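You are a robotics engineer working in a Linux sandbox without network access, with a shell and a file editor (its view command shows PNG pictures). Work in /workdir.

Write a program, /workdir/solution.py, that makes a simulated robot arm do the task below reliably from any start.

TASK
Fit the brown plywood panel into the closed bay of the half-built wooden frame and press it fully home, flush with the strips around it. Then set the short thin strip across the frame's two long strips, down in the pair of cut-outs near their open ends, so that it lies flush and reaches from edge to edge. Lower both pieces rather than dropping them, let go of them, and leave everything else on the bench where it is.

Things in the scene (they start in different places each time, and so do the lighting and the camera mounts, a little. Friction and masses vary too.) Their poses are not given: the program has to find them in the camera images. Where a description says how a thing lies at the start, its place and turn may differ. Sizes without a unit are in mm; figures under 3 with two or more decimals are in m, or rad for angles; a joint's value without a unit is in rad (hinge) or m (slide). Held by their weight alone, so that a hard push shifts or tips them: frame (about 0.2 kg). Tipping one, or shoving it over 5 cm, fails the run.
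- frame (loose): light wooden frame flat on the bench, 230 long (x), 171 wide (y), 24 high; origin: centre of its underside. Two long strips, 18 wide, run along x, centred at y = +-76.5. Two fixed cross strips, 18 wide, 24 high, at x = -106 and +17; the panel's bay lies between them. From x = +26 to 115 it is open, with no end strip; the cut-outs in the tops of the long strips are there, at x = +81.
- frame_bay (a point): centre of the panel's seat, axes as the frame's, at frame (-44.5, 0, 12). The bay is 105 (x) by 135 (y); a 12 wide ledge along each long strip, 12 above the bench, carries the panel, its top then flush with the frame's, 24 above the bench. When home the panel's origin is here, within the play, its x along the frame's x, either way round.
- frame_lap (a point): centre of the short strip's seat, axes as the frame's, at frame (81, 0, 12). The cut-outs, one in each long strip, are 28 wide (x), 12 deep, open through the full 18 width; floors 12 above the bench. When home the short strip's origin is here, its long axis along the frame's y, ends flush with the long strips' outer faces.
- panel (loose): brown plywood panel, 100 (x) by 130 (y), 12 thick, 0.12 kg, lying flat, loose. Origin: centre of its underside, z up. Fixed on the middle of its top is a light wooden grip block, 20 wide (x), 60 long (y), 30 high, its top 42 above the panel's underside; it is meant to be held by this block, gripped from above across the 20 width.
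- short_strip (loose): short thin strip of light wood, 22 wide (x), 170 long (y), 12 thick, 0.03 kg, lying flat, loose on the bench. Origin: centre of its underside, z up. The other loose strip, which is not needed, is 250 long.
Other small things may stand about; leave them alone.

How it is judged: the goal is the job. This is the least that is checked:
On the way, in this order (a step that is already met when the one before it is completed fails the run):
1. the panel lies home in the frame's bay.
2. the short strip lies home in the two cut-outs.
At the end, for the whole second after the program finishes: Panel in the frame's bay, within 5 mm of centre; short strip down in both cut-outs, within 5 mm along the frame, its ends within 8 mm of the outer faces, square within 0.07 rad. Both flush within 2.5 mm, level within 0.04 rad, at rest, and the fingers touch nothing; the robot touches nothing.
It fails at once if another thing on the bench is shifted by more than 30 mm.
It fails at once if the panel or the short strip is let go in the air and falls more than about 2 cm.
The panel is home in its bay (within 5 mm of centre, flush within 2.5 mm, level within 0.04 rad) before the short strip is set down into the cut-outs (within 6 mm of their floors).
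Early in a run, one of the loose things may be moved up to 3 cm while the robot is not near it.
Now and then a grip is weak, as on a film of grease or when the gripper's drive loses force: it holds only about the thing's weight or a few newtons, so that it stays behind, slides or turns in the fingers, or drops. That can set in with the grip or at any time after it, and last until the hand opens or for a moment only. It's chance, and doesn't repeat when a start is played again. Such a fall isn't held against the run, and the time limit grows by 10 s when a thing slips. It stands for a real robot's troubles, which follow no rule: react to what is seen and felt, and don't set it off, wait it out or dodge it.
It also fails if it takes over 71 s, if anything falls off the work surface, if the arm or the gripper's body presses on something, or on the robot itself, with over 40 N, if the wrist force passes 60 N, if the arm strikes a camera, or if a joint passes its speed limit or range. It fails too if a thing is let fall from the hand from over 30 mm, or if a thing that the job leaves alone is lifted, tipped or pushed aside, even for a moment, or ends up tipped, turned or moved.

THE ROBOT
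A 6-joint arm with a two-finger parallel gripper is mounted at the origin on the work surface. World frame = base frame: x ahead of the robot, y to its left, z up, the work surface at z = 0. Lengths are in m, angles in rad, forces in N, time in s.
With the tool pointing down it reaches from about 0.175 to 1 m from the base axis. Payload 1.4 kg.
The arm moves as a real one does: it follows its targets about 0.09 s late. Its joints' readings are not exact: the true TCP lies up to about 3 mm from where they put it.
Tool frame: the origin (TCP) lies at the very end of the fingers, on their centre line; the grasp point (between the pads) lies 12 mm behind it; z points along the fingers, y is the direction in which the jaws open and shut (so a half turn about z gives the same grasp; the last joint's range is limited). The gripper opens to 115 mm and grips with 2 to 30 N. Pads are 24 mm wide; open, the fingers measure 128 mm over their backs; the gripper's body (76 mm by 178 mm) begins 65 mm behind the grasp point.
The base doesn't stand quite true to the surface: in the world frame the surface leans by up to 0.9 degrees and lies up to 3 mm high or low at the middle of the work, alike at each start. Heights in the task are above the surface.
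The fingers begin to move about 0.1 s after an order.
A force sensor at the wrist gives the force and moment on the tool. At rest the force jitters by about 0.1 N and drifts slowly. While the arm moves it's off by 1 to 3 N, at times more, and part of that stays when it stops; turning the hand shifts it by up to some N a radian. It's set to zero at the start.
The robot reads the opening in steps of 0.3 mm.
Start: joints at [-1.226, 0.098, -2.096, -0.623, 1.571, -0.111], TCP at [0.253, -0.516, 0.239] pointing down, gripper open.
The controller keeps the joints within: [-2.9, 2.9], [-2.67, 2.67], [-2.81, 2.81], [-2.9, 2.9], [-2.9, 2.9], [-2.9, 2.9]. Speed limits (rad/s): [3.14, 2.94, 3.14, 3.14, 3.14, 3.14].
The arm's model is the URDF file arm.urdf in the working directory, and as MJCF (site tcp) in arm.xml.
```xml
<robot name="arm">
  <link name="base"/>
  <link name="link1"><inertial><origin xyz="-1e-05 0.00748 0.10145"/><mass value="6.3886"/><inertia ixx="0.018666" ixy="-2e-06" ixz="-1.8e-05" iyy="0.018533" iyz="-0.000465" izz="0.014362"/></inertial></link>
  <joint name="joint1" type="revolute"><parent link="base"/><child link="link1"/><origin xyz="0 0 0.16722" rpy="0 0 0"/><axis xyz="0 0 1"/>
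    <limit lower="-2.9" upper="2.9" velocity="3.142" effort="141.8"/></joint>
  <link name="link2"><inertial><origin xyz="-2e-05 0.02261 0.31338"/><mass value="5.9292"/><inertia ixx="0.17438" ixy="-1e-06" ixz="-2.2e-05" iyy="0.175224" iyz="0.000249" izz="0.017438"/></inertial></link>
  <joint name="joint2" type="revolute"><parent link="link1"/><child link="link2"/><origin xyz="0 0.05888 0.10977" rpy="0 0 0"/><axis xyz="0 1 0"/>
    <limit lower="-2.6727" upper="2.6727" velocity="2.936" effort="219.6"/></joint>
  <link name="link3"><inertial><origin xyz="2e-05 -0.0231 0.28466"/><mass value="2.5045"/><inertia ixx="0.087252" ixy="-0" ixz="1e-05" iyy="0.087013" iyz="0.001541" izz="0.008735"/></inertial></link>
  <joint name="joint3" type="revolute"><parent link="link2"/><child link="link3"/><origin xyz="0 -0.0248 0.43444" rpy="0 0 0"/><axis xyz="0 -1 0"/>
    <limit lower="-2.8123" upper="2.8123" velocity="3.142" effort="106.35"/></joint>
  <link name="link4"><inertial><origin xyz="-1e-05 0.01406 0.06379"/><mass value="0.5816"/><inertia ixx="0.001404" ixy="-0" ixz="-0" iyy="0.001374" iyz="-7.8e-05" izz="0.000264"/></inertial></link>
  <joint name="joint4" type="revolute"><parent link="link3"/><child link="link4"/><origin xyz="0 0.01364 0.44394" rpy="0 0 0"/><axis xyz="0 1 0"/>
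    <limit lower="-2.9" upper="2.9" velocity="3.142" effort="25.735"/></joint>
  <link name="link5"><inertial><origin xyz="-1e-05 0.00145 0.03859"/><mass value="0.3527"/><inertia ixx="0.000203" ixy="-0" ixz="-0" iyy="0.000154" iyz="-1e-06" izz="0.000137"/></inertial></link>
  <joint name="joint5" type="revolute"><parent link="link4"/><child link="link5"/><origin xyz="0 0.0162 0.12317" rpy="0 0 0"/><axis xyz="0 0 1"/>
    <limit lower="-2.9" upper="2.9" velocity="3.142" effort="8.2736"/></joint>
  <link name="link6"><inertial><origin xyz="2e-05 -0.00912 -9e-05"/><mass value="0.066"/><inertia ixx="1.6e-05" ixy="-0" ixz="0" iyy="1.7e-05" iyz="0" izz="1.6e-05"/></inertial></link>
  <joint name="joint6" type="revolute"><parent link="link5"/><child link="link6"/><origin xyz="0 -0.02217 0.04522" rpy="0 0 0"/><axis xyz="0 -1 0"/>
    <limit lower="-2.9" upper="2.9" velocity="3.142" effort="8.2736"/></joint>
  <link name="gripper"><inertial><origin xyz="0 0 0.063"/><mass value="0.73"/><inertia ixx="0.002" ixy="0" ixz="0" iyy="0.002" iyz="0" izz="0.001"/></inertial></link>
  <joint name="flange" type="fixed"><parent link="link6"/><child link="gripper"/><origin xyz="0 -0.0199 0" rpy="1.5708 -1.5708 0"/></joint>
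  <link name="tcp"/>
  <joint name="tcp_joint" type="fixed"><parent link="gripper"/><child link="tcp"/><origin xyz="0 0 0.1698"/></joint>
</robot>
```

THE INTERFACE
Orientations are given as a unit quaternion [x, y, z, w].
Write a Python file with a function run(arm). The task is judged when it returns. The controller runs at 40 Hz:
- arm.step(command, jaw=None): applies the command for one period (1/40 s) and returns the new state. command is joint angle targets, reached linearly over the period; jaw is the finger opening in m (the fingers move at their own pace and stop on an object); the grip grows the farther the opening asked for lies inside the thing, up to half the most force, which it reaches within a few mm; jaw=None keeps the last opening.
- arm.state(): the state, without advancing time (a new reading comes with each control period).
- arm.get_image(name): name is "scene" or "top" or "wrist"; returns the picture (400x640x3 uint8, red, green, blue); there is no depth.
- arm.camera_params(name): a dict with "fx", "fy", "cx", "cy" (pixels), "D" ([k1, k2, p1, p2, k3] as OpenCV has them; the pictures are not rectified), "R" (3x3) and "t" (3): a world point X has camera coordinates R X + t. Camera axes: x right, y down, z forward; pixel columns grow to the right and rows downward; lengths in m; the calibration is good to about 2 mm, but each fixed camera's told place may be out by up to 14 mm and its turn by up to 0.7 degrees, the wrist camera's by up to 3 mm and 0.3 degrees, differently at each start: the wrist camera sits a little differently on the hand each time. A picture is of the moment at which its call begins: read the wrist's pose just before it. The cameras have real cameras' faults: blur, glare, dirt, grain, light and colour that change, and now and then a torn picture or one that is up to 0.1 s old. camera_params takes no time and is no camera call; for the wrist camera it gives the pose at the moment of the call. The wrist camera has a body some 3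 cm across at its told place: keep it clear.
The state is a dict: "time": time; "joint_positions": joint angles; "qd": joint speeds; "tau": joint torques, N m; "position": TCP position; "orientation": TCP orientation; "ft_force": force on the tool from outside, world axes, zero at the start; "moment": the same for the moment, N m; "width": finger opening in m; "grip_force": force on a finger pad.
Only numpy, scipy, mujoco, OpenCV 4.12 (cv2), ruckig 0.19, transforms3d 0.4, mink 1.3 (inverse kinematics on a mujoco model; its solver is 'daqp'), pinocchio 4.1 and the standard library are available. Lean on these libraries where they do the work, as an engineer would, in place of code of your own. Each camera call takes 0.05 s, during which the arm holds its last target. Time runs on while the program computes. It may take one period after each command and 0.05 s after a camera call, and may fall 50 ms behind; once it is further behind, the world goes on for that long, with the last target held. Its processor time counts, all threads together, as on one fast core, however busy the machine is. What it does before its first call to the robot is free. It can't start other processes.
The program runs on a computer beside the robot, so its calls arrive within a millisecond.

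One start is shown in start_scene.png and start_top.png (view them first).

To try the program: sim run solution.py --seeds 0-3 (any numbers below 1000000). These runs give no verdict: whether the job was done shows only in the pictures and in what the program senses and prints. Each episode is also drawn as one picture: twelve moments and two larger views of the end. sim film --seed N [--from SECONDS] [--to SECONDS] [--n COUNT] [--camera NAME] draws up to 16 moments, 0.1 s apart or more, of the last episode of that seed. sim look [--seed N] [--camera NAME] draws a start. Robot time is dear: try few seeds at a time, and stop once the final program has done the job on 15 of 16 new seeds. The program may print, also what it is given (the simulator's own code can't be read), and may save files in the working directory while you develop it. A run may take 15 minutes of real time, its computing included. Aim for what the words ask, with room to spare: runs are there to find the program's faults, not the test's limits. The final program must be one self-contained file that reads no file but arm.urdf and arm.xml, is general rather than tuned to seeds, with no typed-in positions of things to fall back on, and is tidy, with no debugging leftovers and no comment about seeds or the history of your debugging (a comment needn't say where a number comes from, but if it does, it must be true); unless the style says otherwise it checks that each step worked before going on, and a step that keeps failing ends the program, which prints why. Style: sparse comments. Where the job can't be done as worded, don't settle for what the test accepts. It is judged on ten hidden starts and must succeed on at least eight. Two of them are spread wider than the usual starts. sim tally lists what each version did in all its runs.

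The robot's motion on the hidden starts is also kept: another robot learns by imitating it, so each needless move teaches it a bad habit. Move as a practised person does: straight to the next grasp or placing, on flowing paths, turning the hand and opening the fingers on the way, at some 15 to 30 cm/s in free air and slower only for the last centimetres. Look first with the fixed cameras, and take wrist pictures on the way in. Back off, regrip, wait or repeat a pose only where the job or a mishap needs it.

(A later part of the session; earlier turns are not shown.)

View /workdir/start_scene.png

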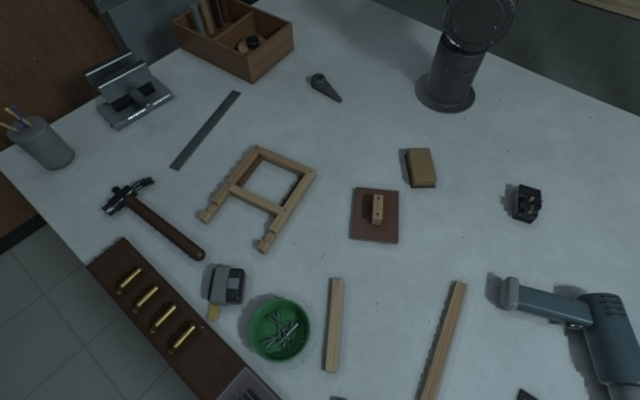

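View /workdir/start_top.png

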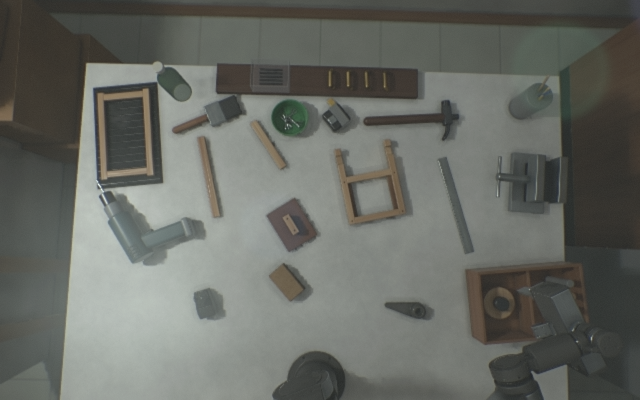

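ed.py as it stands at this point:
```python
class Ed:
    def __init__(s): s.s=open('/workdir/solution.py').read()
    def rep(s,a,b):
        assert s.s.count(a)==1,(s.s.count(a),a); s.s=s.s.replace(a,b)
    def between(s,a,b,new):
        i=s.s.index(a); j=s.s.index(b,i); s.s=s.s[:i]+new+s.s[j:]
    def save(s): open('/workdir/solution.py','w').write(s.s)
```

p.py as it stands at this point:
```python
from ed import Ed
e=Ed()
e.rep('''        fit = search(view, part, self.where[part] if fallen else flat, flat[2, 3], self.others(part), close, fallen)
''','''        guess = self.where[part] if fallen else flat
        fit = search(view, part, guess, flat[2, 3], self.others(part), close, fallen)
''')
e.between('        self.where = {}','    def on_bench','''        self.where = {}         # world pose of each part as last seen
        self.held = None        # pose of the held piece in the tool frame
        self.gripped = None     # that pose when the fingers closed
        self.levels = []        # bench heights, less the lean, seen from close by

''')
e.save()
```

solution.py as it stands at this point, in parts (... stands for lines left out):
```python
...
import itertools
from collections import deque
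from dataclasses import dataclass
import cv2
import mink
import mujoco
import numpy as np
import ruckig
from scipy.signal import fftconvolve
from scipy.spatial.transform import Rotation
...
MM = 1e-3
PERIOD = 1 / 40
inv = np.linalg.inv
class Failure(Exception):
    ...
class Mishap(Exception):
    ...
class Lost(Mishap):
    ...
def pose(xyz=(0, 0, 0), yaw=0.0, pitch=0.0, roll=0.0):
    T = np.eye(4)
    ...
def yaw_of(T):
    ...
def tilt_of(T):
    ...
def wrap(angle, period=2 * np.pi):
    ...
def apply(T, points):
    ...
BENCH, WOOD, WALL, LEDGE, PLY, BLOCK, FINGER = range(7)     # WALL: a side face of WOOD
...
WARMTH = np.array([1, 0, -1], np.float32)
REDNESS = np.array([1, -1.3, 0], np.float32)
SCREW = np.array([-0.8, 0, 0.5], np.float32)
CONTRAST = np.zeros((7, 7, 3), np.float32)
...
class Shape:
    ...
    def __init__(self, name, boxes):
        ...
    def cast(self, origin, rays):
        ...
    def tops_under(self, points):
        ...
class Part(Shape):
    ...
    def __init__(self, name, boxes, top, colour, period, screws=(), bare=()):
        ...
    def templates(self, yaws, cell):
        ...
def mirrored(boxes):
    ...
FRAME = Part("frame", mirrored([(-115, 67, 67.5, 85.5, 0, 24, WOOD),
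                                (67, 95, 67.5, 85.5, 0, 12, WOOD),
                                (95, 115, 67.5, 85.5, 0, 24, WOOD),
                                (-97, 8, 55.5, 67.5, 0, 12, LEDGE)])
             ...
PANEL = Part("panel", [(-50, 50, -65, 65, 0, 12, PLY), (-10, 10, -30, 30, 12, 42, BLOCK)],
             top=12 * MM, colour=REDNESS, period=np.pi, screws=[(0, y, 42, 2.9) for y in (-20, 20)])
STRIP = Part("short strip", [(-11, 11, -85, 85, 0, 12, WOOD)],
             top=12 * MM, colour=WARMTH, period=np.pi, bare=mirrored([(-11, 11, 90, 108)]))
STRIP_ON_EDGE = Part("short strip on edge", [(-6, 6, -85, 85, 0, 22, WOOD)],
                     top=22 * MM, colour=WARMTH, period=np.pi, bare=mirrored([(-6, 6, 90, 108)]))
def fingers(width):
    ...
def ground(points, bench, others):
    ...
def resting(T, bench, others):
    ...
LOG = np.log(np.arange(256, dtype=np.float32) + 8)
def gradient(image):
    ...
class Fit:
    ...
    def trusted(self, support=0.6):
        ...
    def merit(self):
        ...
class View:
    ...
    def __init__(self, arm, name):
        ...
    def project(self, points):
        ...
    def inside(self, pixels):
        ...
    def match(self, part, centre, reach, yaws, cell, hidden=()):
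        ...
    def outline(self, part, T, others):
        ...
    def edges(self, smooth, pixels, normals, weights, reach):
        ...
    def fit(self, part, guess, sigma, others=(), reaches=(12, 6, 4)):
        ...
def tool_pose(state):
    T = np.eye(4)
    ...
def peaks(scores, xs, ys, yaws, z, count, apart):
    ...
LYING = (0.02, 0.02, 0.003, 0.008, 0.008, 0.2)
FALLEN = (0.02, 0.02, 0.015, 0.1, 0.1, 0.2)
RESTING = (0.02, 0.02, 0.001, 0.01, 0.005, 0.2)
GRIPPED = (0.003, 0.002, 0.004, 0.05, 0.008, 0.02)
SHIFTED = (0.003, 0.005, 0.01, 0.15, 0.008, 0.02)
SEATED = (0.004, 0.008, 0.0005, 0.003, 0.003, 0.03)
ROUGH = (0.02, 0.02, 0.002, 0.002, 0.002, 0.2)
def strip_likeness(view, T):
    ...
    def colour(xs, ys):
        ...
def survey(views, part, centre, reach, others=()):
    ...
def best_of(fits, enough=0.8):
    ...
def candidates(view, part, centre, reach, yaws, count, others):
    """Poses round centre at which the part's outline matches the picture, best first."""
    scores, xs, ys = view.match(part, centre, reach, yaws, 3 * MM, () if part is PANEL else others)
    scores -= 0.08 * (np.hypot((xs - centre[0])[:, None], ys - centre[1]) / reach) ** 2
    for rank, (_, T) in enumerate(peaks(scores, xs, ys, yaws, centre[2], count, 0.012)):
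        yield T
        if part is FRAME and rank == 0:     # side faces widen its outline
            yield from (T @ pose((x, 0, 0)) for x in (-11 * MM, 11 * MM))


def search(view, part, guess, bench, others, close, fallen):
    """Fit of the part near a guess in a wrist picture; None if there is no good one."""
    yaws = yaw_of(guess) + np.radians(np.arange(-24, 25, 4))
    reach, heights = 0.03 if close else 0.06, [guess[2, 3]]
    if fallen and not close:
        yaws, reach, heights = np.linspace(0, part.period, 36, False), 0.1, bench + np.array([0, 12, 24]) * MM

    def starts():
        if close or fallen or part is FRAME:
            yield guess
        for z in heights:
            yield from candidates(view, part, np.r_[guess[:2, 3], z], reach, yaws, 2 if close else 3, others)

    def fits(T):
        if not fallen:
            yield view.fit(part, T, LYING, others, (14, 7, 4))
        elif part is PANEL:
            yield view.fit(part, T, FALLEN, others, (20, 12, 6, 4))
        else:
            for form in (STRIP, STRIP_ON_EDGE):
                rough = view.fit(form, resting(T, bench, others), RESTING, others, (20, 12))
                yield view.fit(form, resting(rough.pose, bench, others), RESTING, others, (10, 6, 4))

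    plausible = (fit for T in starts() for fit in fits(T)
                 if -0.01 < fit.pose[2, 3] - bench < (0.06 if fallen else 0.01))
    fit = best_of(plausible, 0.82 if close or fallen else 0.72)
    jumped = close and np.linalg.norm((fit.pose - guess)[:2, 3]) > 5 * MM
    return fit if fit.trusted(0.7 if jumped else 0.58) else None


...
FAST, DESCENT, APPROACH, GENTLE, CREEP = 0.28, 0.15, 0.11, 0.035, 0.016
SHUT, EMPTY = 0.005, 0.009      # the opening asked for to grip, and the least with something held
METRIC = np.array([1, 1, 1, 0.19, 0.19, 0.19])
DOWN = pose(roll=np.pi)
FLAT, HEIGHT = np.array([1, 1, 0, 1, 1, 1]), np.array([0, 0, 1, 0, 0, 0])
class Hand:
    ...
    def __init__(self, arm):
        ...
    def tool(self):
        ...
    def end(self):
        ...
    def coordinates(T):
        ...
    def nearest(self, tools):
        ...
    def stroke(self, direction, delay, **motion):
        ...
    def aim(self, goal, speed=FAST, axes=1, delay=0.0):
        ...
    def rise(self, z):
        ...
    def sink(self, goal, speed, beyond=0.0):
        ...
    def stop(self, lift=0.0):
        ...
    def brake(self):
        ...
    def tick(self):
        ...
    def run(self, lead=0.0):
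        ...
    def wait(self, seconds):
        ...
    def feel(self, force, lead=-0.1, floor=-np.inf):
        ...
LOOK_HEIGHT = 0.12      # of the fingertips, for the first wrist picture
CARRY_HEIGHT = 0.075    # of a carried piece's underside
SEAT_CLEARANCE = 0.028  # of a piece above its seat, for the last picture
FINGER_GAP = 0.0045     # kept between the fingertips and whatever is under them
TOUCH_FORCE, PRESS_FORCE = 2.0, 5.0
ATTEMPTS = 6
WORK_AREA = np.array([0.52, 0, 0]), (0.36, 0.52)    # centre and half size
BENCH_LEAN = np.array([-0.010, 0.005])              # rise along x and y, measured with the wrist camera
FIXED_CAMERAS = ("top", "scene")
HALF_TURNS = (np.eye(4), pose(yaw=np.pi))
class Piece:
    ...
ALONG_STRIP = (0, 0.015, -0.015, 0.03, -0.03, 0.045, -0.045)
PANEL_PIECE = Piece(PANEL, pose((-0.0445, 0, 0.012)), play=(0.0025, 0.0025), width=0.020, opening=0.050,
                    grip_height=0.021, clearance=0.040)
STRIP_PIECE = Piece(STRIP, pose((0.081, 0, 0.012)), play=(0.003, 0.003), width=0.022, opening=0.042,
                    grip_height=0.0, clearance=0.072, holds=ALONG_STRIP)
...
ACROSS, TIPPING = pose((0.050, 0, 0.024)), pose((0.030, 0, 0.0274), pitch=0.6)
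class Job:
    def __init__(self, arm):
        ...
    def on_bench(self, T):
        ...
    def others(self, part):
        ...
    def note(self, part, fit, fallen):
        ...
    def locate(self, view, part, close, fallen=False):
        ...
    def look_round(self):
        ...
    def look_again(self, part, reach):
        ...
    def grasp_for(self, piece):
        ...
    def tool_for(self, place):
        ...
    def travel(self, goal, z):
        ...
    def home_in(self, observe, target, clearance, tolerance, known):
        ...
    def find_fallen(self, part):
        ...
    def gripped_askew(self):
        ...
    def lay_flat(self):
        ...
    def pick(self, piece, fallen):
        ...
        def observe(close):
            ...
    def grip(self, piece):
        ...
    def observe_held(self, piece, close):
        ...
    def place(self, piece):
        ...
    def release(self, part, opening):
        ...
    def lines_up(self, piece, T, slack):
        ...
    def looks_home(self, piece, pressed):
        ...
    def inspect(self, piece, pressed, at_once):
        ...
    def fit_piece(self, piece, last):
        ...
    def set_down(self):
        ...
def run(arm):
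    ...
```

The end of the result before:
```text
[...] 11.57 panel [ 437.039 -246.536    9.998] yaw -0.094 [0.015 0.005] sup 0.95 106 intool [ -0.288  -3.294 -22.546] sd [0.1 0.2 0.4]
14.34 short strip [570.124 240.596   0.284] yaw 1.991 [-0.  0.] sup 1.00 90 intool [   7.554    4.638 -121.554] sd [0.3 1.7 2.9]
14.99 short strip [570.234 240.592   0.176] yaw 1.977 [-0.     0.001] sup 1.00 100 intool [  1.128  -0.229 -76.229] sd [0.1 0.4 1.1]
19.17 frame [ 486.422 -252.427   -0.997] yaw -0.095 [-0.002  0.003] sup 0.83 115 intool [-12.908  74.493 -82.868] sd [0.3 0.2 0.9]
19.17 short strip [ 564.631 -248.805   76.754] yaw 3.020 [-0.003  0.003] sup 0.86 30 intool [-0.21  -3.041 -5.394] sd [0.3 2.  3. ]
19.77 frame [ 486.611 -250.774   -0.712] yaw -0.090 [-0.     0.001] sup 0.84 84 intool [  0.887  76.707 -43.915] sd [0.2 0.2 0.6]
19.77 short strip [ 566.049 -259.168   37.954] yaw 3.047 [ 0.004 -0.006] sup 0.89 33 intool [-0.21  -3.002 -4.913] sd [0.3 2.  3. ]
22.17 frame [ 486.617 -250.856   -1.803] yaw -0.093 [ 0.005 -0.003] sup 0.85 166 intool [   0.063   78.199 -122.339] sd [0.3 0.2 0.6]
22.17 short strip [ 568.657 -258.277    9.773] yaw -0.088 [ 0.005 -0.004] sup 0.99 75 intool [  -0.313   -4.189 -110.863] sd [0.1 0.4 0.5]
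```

```bash
cd /workdir && python - <<'E'
import pickle,numpy as np
from solution import *
np.set_printoptions(precision=1,suppress=True,linewidth=190)
r=pickle.load(open('data/r_2755764196.pkl','rb'))
for f in r['fits']:
    t=r['shots'][f[0]][1]['time']
    if f[1]=='frame' and t<9.7: print('%.2f'%t,f[2][:3,3]*1e3,'%.3f %.2f'%(yaw_of(f[2]),f[3]),f[4])
for f in r['fits'][:1]: print([(a,T[:3,3]*1e3,yaw_of(T)) for a,T in f[5]])
E
```

View /workdir/pics/show.png

```text
7.86 [ 458.3 -254.1    7.3] -0.091 0.61 95
7.86 [ 479.3 -266.2   -4.1] -0.093 0.64 76
7.86 [ 461.5 -264.1   -3.8] -0.091 0.52 56
7.86 [ 485.9 -266.4   -5.2] -0.093 0.40 46
7.86 [ 455.6 -263.5   -1.8] -0.091 0.58 75
7.86 [ 457.3 -249.2    1.1] -0.098 0.61 94
8.55 [ 462.  -248.4   -1.6] -0.096 0.56 93
8.55 [ 464.9 -266.4   -4.5] -0.014 0.26 35
8.55 [ 455.2 -266.1    0.9] -0.011 0.18 28
8.55 [ 476.2 -267.7    2.6] -0.021 0.24 30
8.55 [ 466.4 -248.8  -10.3] -0.099 0.56 102
8.60 [ 461.8 -248.5   -1.1] -0.097 0.53 82
8.60 [ 466.1 -266.2   -3.8] -0.009 0.21 27
8.60 [ 456.2 -266.     0.6] -0.007 0.19 28
8.60 [ 476.4 -267.5    3.5] -0.017 0.29 32
8.60 [ 467.9 -255.9   -2.2] -0.221 0.17 24
9.63 [ 461.9 -248.4   -3. ] -0.095 0.71 132
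9.63 [ 479.9 -250.1   -3. ] -0.095 1.00 172
[('frame', array([ 456.3, -256.5,   -0.6]), np.float64(-0.09010668477312553)), ('short strip', array([566.8, 242.5,   0.7]), np.float64(1.9729004128780419))]
```

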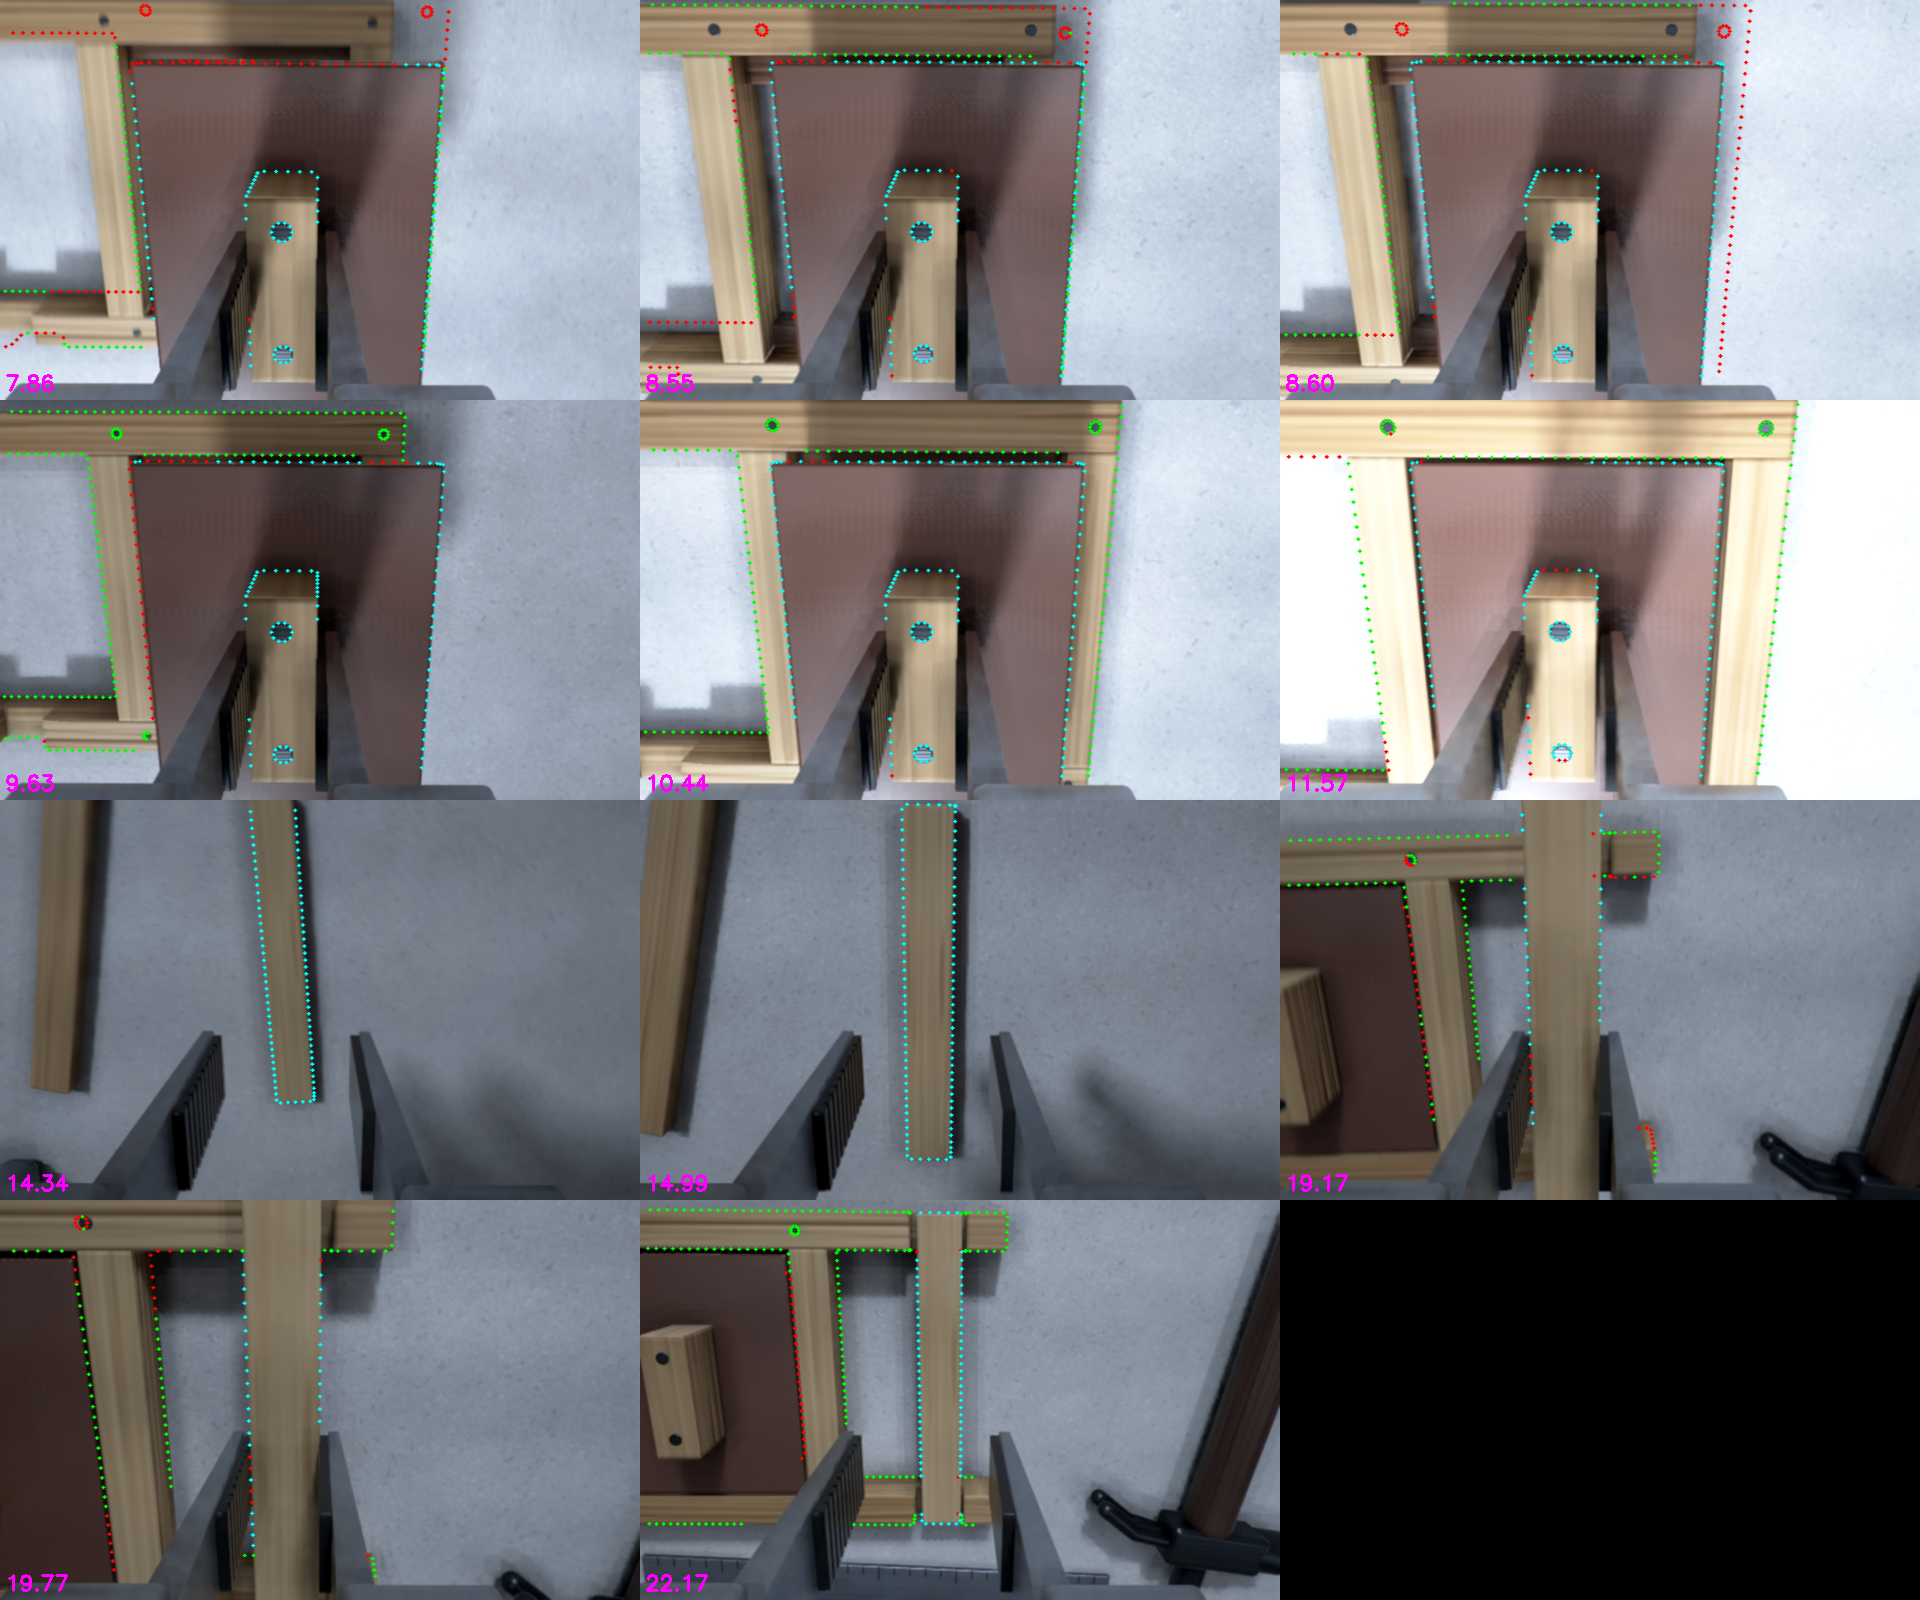

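```bash
cd /workdir && cp solution.py data/sol_v15.py && cat > bench2.py <<'E'
import sys,pickle,glob,time,importlib.util
sp=importlib.util.spec_from_file_location('s',sys.argv[1]); S=importlib.util.module_from_spec(sp); sys.modules['s']=S; sp.loader.exec_module(S); globals().update(vars(S)); __name__='__main__'
from multiprocessing import Pool
np.set_printoptions(precision=1,suppress=True,linewidth=190)
class Fake:
    def __init__(s,st,p,im): s.a=(st,p,im)
    def state(s): return s.a[0]
    def camera_params(s,n): return s.a[1]
    def get_image(s,n): return s.a[2]
P={p.name:p for p in(FRAME,PANEL,STRIP,STRIP_ON_EDGE)}
def one(fn):
  rng=np.random.default_rng(0); r=pickle.load(open(fn,'rb')); out=[]; best={}
  for f in sorted([f for f in r['fits'] if f[1]=='frame'],key=lambda f:f[3]**3*f[4]): best[f[0]]=f
  for i,f in sorted(best.items()):
    n,st,p,im=r['shots'][i]
    if not(.019<st['width']<.023) or st['position'][2]<.035: continue
    later=[g for j,g in sorted(best.items()) if i<=j<i+6 and g[3]>.83 and abs(r['shots'][j][1]['width']-st['width'])<.001]
    if not later: continue
    T=later[0][2]; v=View(Fake(st,p,im),n); oth=[(P[a],X) for a,X in f[5]]
    panel=st['width']<.021; close=st['position'][2]<(.075 if panel else .055)
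    if panel and st['position'][2]<.05: continue
    for k in range(6 if not close else 2):
        a=rng.uniform(0,7); d=rng.uniform(0,.045) if not close else rng.uniform(0,.006 if k else .022)
        g=pose((T[0,3]+d*np.cos(a),T[1,3]+d*np.sin(a),T[2,3]),yaw_of(T)+rng.uniform(-.1,.1)*(.2 if close else 1))
        t=time.process_time(); s=search(v,FRAME,g,g[2,3],oth,close,False); t=time.process_time()-t
        e=None if s is None else (inv(T)@s.pose)[:2,3]*1e3
        out.append(('panel' if panel else 'strip',close,'none' if s is None else 'ok' if np.abs(e).max()<(4 if close else 7) else 'WRONG',t))
        if out[-1][2]!='ok' and len(sys.argv)>2: print(fn,'%.2f'%st['time'],out[-1][:2],(inv(T)@g)[:2,3]*1e3,e,s and round(s.support,2),'rec %.2f'%f[3])
  return out
from collections import Counter
o=sum(Pool(4).map(one,sorted(glob.glob('data/r_*'))),[]); print(sorted(Counter(x[:3] for x in o).items()),np.percentile([x[3] for x in o],[50,90,100])*1e3)
E
cat > p.py <<'E'
from ed import Ed
e=Ed()
e.between('    for rank, (_, T) in enumerate(peaks','def search','''    return [T for _, T in peaks(scores, xs, ys, yaws, centre[2], count, 0.012)]


''')
e.between('''    plausible = (fit for T in starts()''','''    jumped = close''','''    def plausible(poses):
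        return (fit for T in poses for fit in fits(T)
                if -0.01 < fit.pose[2, 3] - bench < (0.06 if fallen else 0.01))

    fit = best_of(plausible(starts()), 0.82 if close or fallen or part is FRAME else 0.72)
    if part is FRAME and fit.count:     # its long strips fit anywhere along its length
        level = pose((*fit.pose[:2, 3], bench), yaw_of(fit.pose))
        slid = (level @ pose((x * MM, 0, 0)) for x in (10, -10, 20, -20, 30, -30))
        fit = best_of(itertools.chain([fit], plausible(slid)), 0.82)
''')
e.save()
E
python p.py; export OMP_NUM_THREADS=1 OPENBLAS_NUM_THREADS=1; python bench2.py data/sol_v15.py; python bench2.py solution.py v
```

```text
[(('panel', np.False_, 'WRONG'), 2), (('panel', np.False_, 'none'), 2), (('panel', np.False_, 'ok'), 218), (('panel', np.True_, 'WRONG'), 4), (('panel', np.True_, 'none'), 5), (('panel', np.True_, 'ok'), 63), (('strip', np.False_, 'ok'), 156), (('strip', np.True_, 'WRONG'), 3), (('strip', np.True_, 'none'), 2), (('strip', np.True_, 'ok'), 47)] [ 96.6 128.8 224.9]
data/r_1345154974.pkl 15.28 ('strip', np.True_) [-2.1 -7.1] [-0.2 -5.6] 0.64 rec 0.98
data/r_2526506500.pkl 28.98 ('strip', np.True_) [-3.4 -6.6] None None rec 0.96
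data/r_1185960895.pkl 16.66 ('strip', np.False_) [-39.2  -8.2] [-59.1   0. ] 0.78 rec 0.88
data/r_1185960895.pkl 17.38 ('strip', np.True_) [-4.2 -6.1] [ 0.2 -4.1] 0.6 rec 0.97
data/r_1498757208.pkl 15.51 ('panel', np.False_) [  0.1 -12.1] None None rec 0.83
data/r_1498757208.pkl 15.51 ('panel', np.False_) [34.  13.4] None None rec 0.83
data/r_1498757208.pkl 15.51 ('panel', np.False_) [31.8 18.3] None None rec 0.83
data/r_1498757208.pkl 16.11 ('panel', np.True_) [-6.6  6.6] [-0.2 -4.1] 0.78 rec 0.98
data/r_1498757208.pkl 30.80 ('strip', np.True_) [-2.1 -7.1] [-19.4  -0.1] 0.83 rec 0.98
data/r_1516957763.pkl 14.72 ('panel', np.True_) [-17.6  -8.5] None None rec 0.98
data/r_1775585275.pkl 14.53 ('panel', np.True_) [-6.1  7. ] None None rec 0.98
data/r_2755764196.pkl 8.60 ('panel', np.True_) [-2.6 -8. ] [ 0.8 -9.2] 0.62 rec 0.53
data/r_2755764196.pkl 10.44 ('panel', np.True_) [-1.   5.2] None None rec 1.00
data/r_1192011180.pkl 8.19 ('panel', np.True_) [-6.6  6.5] None None rec 0.64
data/r_1192011180.pkl 8.19 ('panel', np.True_) [1.7 3.6] None None rec 0.64
data/r_1192011180.pkl 10.82 ('panel', np.True_) [-2.1 -7.1] None None rec 0.96
data/r_1192011180.pkl 18.34 ('strip', np.True_) [-1.9 20.6] [-0.2 20.7] 0.64 rec 0.97
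data/r_802123737.pkl 17.05 ('strip', np.True_) [-4.2 -6.1] [ 0.1 -4.8] 0.6 rec 0.97
data/r_1350580374.pkl 15.00 ('strip', np.True_) [-2.9 -6.8] [-0.3 -4.9] 0.69 rec 0.97
data/r_1356494588.pkl 18.63 ('strip', np.True_) [15.3 10. ] None None rec 0.86
data/r_2377243529.pkl 8.56 ('panel', np.True_) [-5.3  7.6] [0.4 8.9] 0.85 rec 1.00
data/r_2377243529.pkl 22.31 ('strip', np.True_) [-3.4 -6.6] None None rec 0.98
data/r_844929843.pkl 23.58 ('strip', np.True_) [-2.1 -7.1] None None rec 0.99
[(('panel', np.False_, 'none'), 3), (('panel', np.False_, 'ok'), 219), (('panel', np.True_, 'WRONG'), 3), (('panel', np.True_, 'none'), 6), (('panel', np.True_, 'ok'), 63), (('strip', np.False_, 'WRONG'), 1), (('strip', np.False_, 'ok'), 155), (('strip', np.True_, 'WRONG'), 6), (('strip', np.True_, 'none'), 4), (('strip', np.True_, 'ok'), 42)] [100.9 264.2 444.2]
```

```bash
cd /workdir && export OMP_NUM_THREADS=1 OPENBLAS_NUM_THREADS=1; cat > var.py <<'E'
import sys
s=open('solution.py').read()
i=s.index('    fit = best_of(plausible(starts())'); j=s.index('    jumped = close')
def v(name,body): open('data/%s.py'%name,'w').write(s[:i]+body+s[j:])
v('va','''    enough = 0.82 if close or fallen else 0.75
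    fit = best_of(plausible(starts()), enough)
    if part is FRAME:
        for shifts in ([(0, 8), (0, -8)], [(x, 0) for x in (10, -10, 20, -20, 30, -30)]):
            level = pose((*fit.pose[:2, 3], bench), yaw_of(fit.pose)) if fit.count else guess
            slid = (level @ pose((x * MM, y * MM, 0)) for x, y in shifts)
            fit = best_of(itertools.chain([fit], plausible(slid)), enough)
''')
v('vb','''    enough = 0.82 if close or fallen else 0.75
    if part is FRAME and close:
        first = itertools.chain([guess], [guess @ pose((0, y * MM, 0)) for y in (7, -7)], itertools.islice(starts(), 1, None))
    else: first = starts()
    fit = best_of(plausible(first), enough)
    if part is FRAME and fit.count:
        level = pose((*fit.pose[:2, 3], bench), yaw_of(fit.pose))
        slid = (level @ pose((x * MM, 0, 0)) for x in (10, -10, 20, -20))
        fit = best_of(itertools.chain([fit], plausible(slid)), enough)
''')
v('vc','''    enough = 0.82 if close or fallen else 0.75
    fit = best_of(plausible(starts()), enough)
    if part is FRAME:
        for shifts in ([(0, 8), (0, -8)], [(x, 0) for x in (10, -10, 20, -20)]):
            level = pose((*fit.pose[:2, 3], bench), yaw_of(fit.pose)) if fit.count else guess
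            slid = (level @ pose((x * MM, y * MM, 0)) for x, y in shifts)
            fit = best_of(itertools.chain([fit], plausible(slid)), enough)
''')
t=open('data/vc.py').read().replace('LYING, others, (14, 7, 4)','LYING, others, (22, 12, 6, 4) if close and part is FRAME else (14, 7, 4)'); open('data/vd.py','w').write(t)
E
python var.py; for v in va vb vc vd; do python bench2.py data/$v.py | sed 's/np\.//g'; done;  python bench2.py data/vd.py v
```

```text
[(('panel', False_, 'WRONG'), 2), (('panel', False_, 'none'), 2), (('panel', False_, 'ok'), 218), (('panel', True_, 'WRONG'), 1), (('panel', True_, 'none'), 4), (('panel', True_, 'ok'), 67), (('strip', False_, 'WRONG'), 1), (('strip', False_, 'ok'), 155), (('strip', True_, 'WRONG'), 1), (('strip', True_, 'none'), 2), (('strip', True_, 'ok'), 49)] [ 88.1 193.9 434.8]
[(('panel', False_, 'WRONG'), 1), (('panel', False_, 'none'), 3), (('panel', False_, 'ok'), 218), (('panel', True_, 'WRONG'), 2), (('panel', True_, 'none'), 3), (('panel', True_, 'ok'), 67), (('strip', False_, 'WRONG'), 1), (('strip', False_, 'ok'), 155), (('strip', True_, 'none'), 1), (('strip', True_, 'ok'), 51)] [ 88.8 153.2 324.2]
[(('panel', False_, 'WRONG'), 2), (('panel', False_, 'none'), 2), (('panel', False_, 'ok'), 218), (('panel', True_, 'WRONG'), 1), (('panel', True_, 'none'), 4), (('panel', True_, 'ok'), 67), (('strip', False_, 'WRONG'), 1), (('strip', False_, 'ok'), 155), (('strip', True_, 'WRONG'), 1), (('strip', True_, 'none'), 2), (('strip', True_, 'ok'), 49)] [101.8 220.  405.7]
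[(('panel', False_, 'WRONG'), 2), (('panel', False_, 'none'), 2), (('panel', False_, 'ok'), 218), (('panel', True_, 'WRONG'), 2), (('panel', True_, 'none'), 2), (('panel', True_, 'ok'), 68), (('strip', False_, 'WRONG'), 1), (('strip', False_, 'ok'), 155), (('strip', True_, 'none'), 1), (('strip', True_, 'ok'), 51)] [103.1 171.9 407. ]
data/r_1192011180.pkl 8.19 ('panel', np.True_) [-6.6  6.5] None None rec 0.64
data/r_1192011180.pkl 8.19 ('panel', np.True_) [1.7 3.6] None None rec 0.64
data/r_1192011180.pkl 18.34 ('strip', np.True_) [-1.9 20.6] None None rec 0.97
data/r_2377243529.pkl 8.56 ('panel', np.True_) [-5.3  7.6] [0.4 9. ] 0.84 rec 1.00
data/r_1185960895.pkl 16.66 ('strip', np.False_) [-39.2  -8.2] [-59.1   0. ] 0.78 rec 0.88
data/r_1498757208.pkl 15.51 ('panel', np.False_) [  0.1 -12.1] [-1.6 -7.3] 0.67 rec 0.83
data/r_1498757208.pkl 15.51 ('panel', np.False_) [34.  13.4] None None rec 0.83
data/r_1498757208.pkl 15.51 ('panel', np.False_) [31.8 18.3] None None rec 0.83
data/r_1516957763.pkl 8.50 ('panel', np.False_) [ -0.8 -12.1] [  0.1 -16.8] 0.76 rec 0.87
data/r_2103563925.pkl 8.47 ('panel', np.True_) [-5.3  7.6] [0.3 8.9] 0.82 rec 1.00
[(('panel', np.False_, 'WRONG'), 2), (('panel', np.False_, 'none'), 2), (('panel', np.False_, 'ok'), 218), (('panel', np.True_, 'WRONG'), 2), (('panel', np.True_, 'none'), 2), (('panel', np.True_, 'ok'), 68), (('strip', np.False_, 'WRONG'), 1), (('strip', np.False_, 'ok'), 155), (('strip', np.True_, 'none'), 1), (('strip', np.True_, 'ok'), 51)] [100.7 195.3 395.8]
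```

```bash
cd /workdir && export OMP_NUM_THREADS=1 OPENBLAS_NUM_THREADS=1; cat > p.py <<'E'
from ed import Ed
e=Ed()
e.rep('''            yield guess
''','''            yield guess
        if close and part is FRAME:
            yield from (guess @ pose((0, y * MM, 0)) for y in (7, -7))
''')
e.between('    fit = best_of(plausible(starts())','    jumped = close','''    enough = 0.85 if close or fallen else 0.75
    fit = best_of(plausible(starts()), enough)
    if part is FRAME and fit.count:     # its long strips match anywhere along its length
        level = pose((*fit.pose[:2, 3], bench), yaw_of(fit.pose))
        slid = (level @ pose((x * MM, 0, 0)) for x in (10, -10, 20, -20))
        fit = best_of(itertools.chain([fit], plausible(slid)), enough)
''')
e.save()
E
python p.py; python bench2.py solution.py v | sed 's/np\.//g'; sed -n '/^def candidates/,/^# ---.*motion/p' solution.py; unset OMP_NUM_THREADS OPENBLAS_NUM_THREADS; sim run solution.py --seeds 109
```

```text
data/r_2377243529.pkl 8.56 ('panel', True_) [-5.3  7.6] [0.4 8.9] 0.85 rec 1.00
data/r_1192011180.pkl 8.19 ('panel', True_) [-6.6  6.5] None None rec 0.64
data/r_1192011180.pkl 8.19 ('panel', True_) [1.7 3.6] None None rec 0.64
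data/r_1192011180.pkl 18.34 ('strip', True_) [-1.9 20.6] None None rec 0.97
data/r_1498757208.pkl 15.51 ('panel', False_) [  0.1 -12.1] None None rec 0.83
data/r_1498757208.pkl 15.51 ('panel', False_) [34.  13.4] None None rec 0.83
data/r_1498757208.pkl 15.51 ('panel', False_) [31.8 18.3] None None rec 0.83
data/r_1498757208.pkl 16.11 ('panel', True_) [-6.6  6.6] [-0.2 -4.1] 0.78 rec 0.98
data/r_1516957763.pkl 8.50 ('panel', False_) [ -0.8 -12.1] [  0.1 -16.8] 0.76 rec 0.87
data/r_1516957763.pkl 14.72 ('panel', True_) [-17.6  -8.5] None None rec 0.98
data/r_1185960895.pkl 16.66 ('strip', False_) [-39.2  -8.2] [-59.1   0. ] 0.78 rec 0.88
[(('panel', False_, 'WRONG'), 1), (('panel', False_, 'none'), 3), (('panel', False_, 'ok'), 218), (('panel', True_, 'WRONG'), 2), (('panel', True_, 'none'), 3), (('panel', True_, 'ok'), 67), (('strip', False_, 'WRONG'), 1), (('strip', False_, 'ok'), 155), (('strip', True_, 'none'), 1), (('strip', True_, 'ok'), 51)] [104.7 197.  346. ]
def candidates(view, part, centre, reach, yaws, count, others):
    """Poses round centre at which the part's outline matches the picture, best first."""
    scores, xs, ys = view.match(part, centre, reach, yaws, 3 * MM, () if part is PANEL else others)
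    scores -= 0.08 * (np.hypot((xs - centre[0])[:, None], ys - centre[1]) / reach) ** 2
    return [T for _, T in peaks(scores, xs, ys, yaws, centre[2], count, 0.012)]


def search(view, part, guess, bench, others, close, fallen):
    """Fit of the part near a guess in a wrist picture; None if there is no good one."""
    yaws = yaw_of(guess) + np.radians(np.arange(-24, 25, 4))
    reach, heights = 0.03 if close else 0.06, [guess[2, 3]]
    if fallen and not close:
        yaws, reach, heights = np.linspace(0, part.period, 36, False), 0.1, bench + np.array([0, 12, 24]) * MM

    def starts():
        if close or fallen or part is FRAME:
            yield guess
        if close and part is FRAME:
            yield from (guess @ pose((0, y * MM, 0)) for y in (7, -7))
        for z in heights:
            yield from candidates(view, part, np.r_[guess[:2, 3], z], reach, yaws, 2 if close else 3, others)

    def fits(T):
        if not fallen:
            yield view.fit(part, T, LYING, others, (14, 7, 4))
        elif part is PANEL:
            yield view.fit(part, T, FALLEN, others, (20, 12, 6, 4))
        else:
            for form in (STRIP, STRIP_ON_EDGE):
                rough = view.fit(form, resting(T, bench, others), RESTING, others, (20, 12))
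                yield view.fit(form, resting(rough.pose, bench, others), RESTING, others, (10, 6, 4))

    def plausible(poses):
        return (fit for T in poses for fit in fits(T)
                if -0.01 < fit.pose[2, 3] - bench < (0.06 if fallen else 0.01))

    enough = 0.85 if close or fallen else 0.75
    fit = best_of(plausible(starts()), enough)
    if part is FRAME and fit.count:     # its long strips match anywhere along its length
        level = pose((*fit.pose[:2, 3], bench), yaw_of(fit.pose))
        slid = (level @ pose((x * MM, 0, 0)) for x in (10, -10, 20, -20))
        fit = best_of(itertools.chain([fit], plausible(slid)), enough)
    jumped = close and np.linalg.norm((fit.pose - guess)[:2, 3]) > 5 * MM
    return fit if fit.trusted(0.7 if jumped else 0.58) else None


# ---------------------------------------------------------------- motion
seed 109: ran (22.55 s, 0.88 s of it while the program computed)
  peaks (forces smoothed over 0.04 s; joint_speed as a share of its limit): {'wrist_N': 10.79, 'joint_speed': 0.35}
  printed:
    the panel and the short strip are home
seed 109 drawn, picture: /workdir/pics/film_60_109.png
1 run
```

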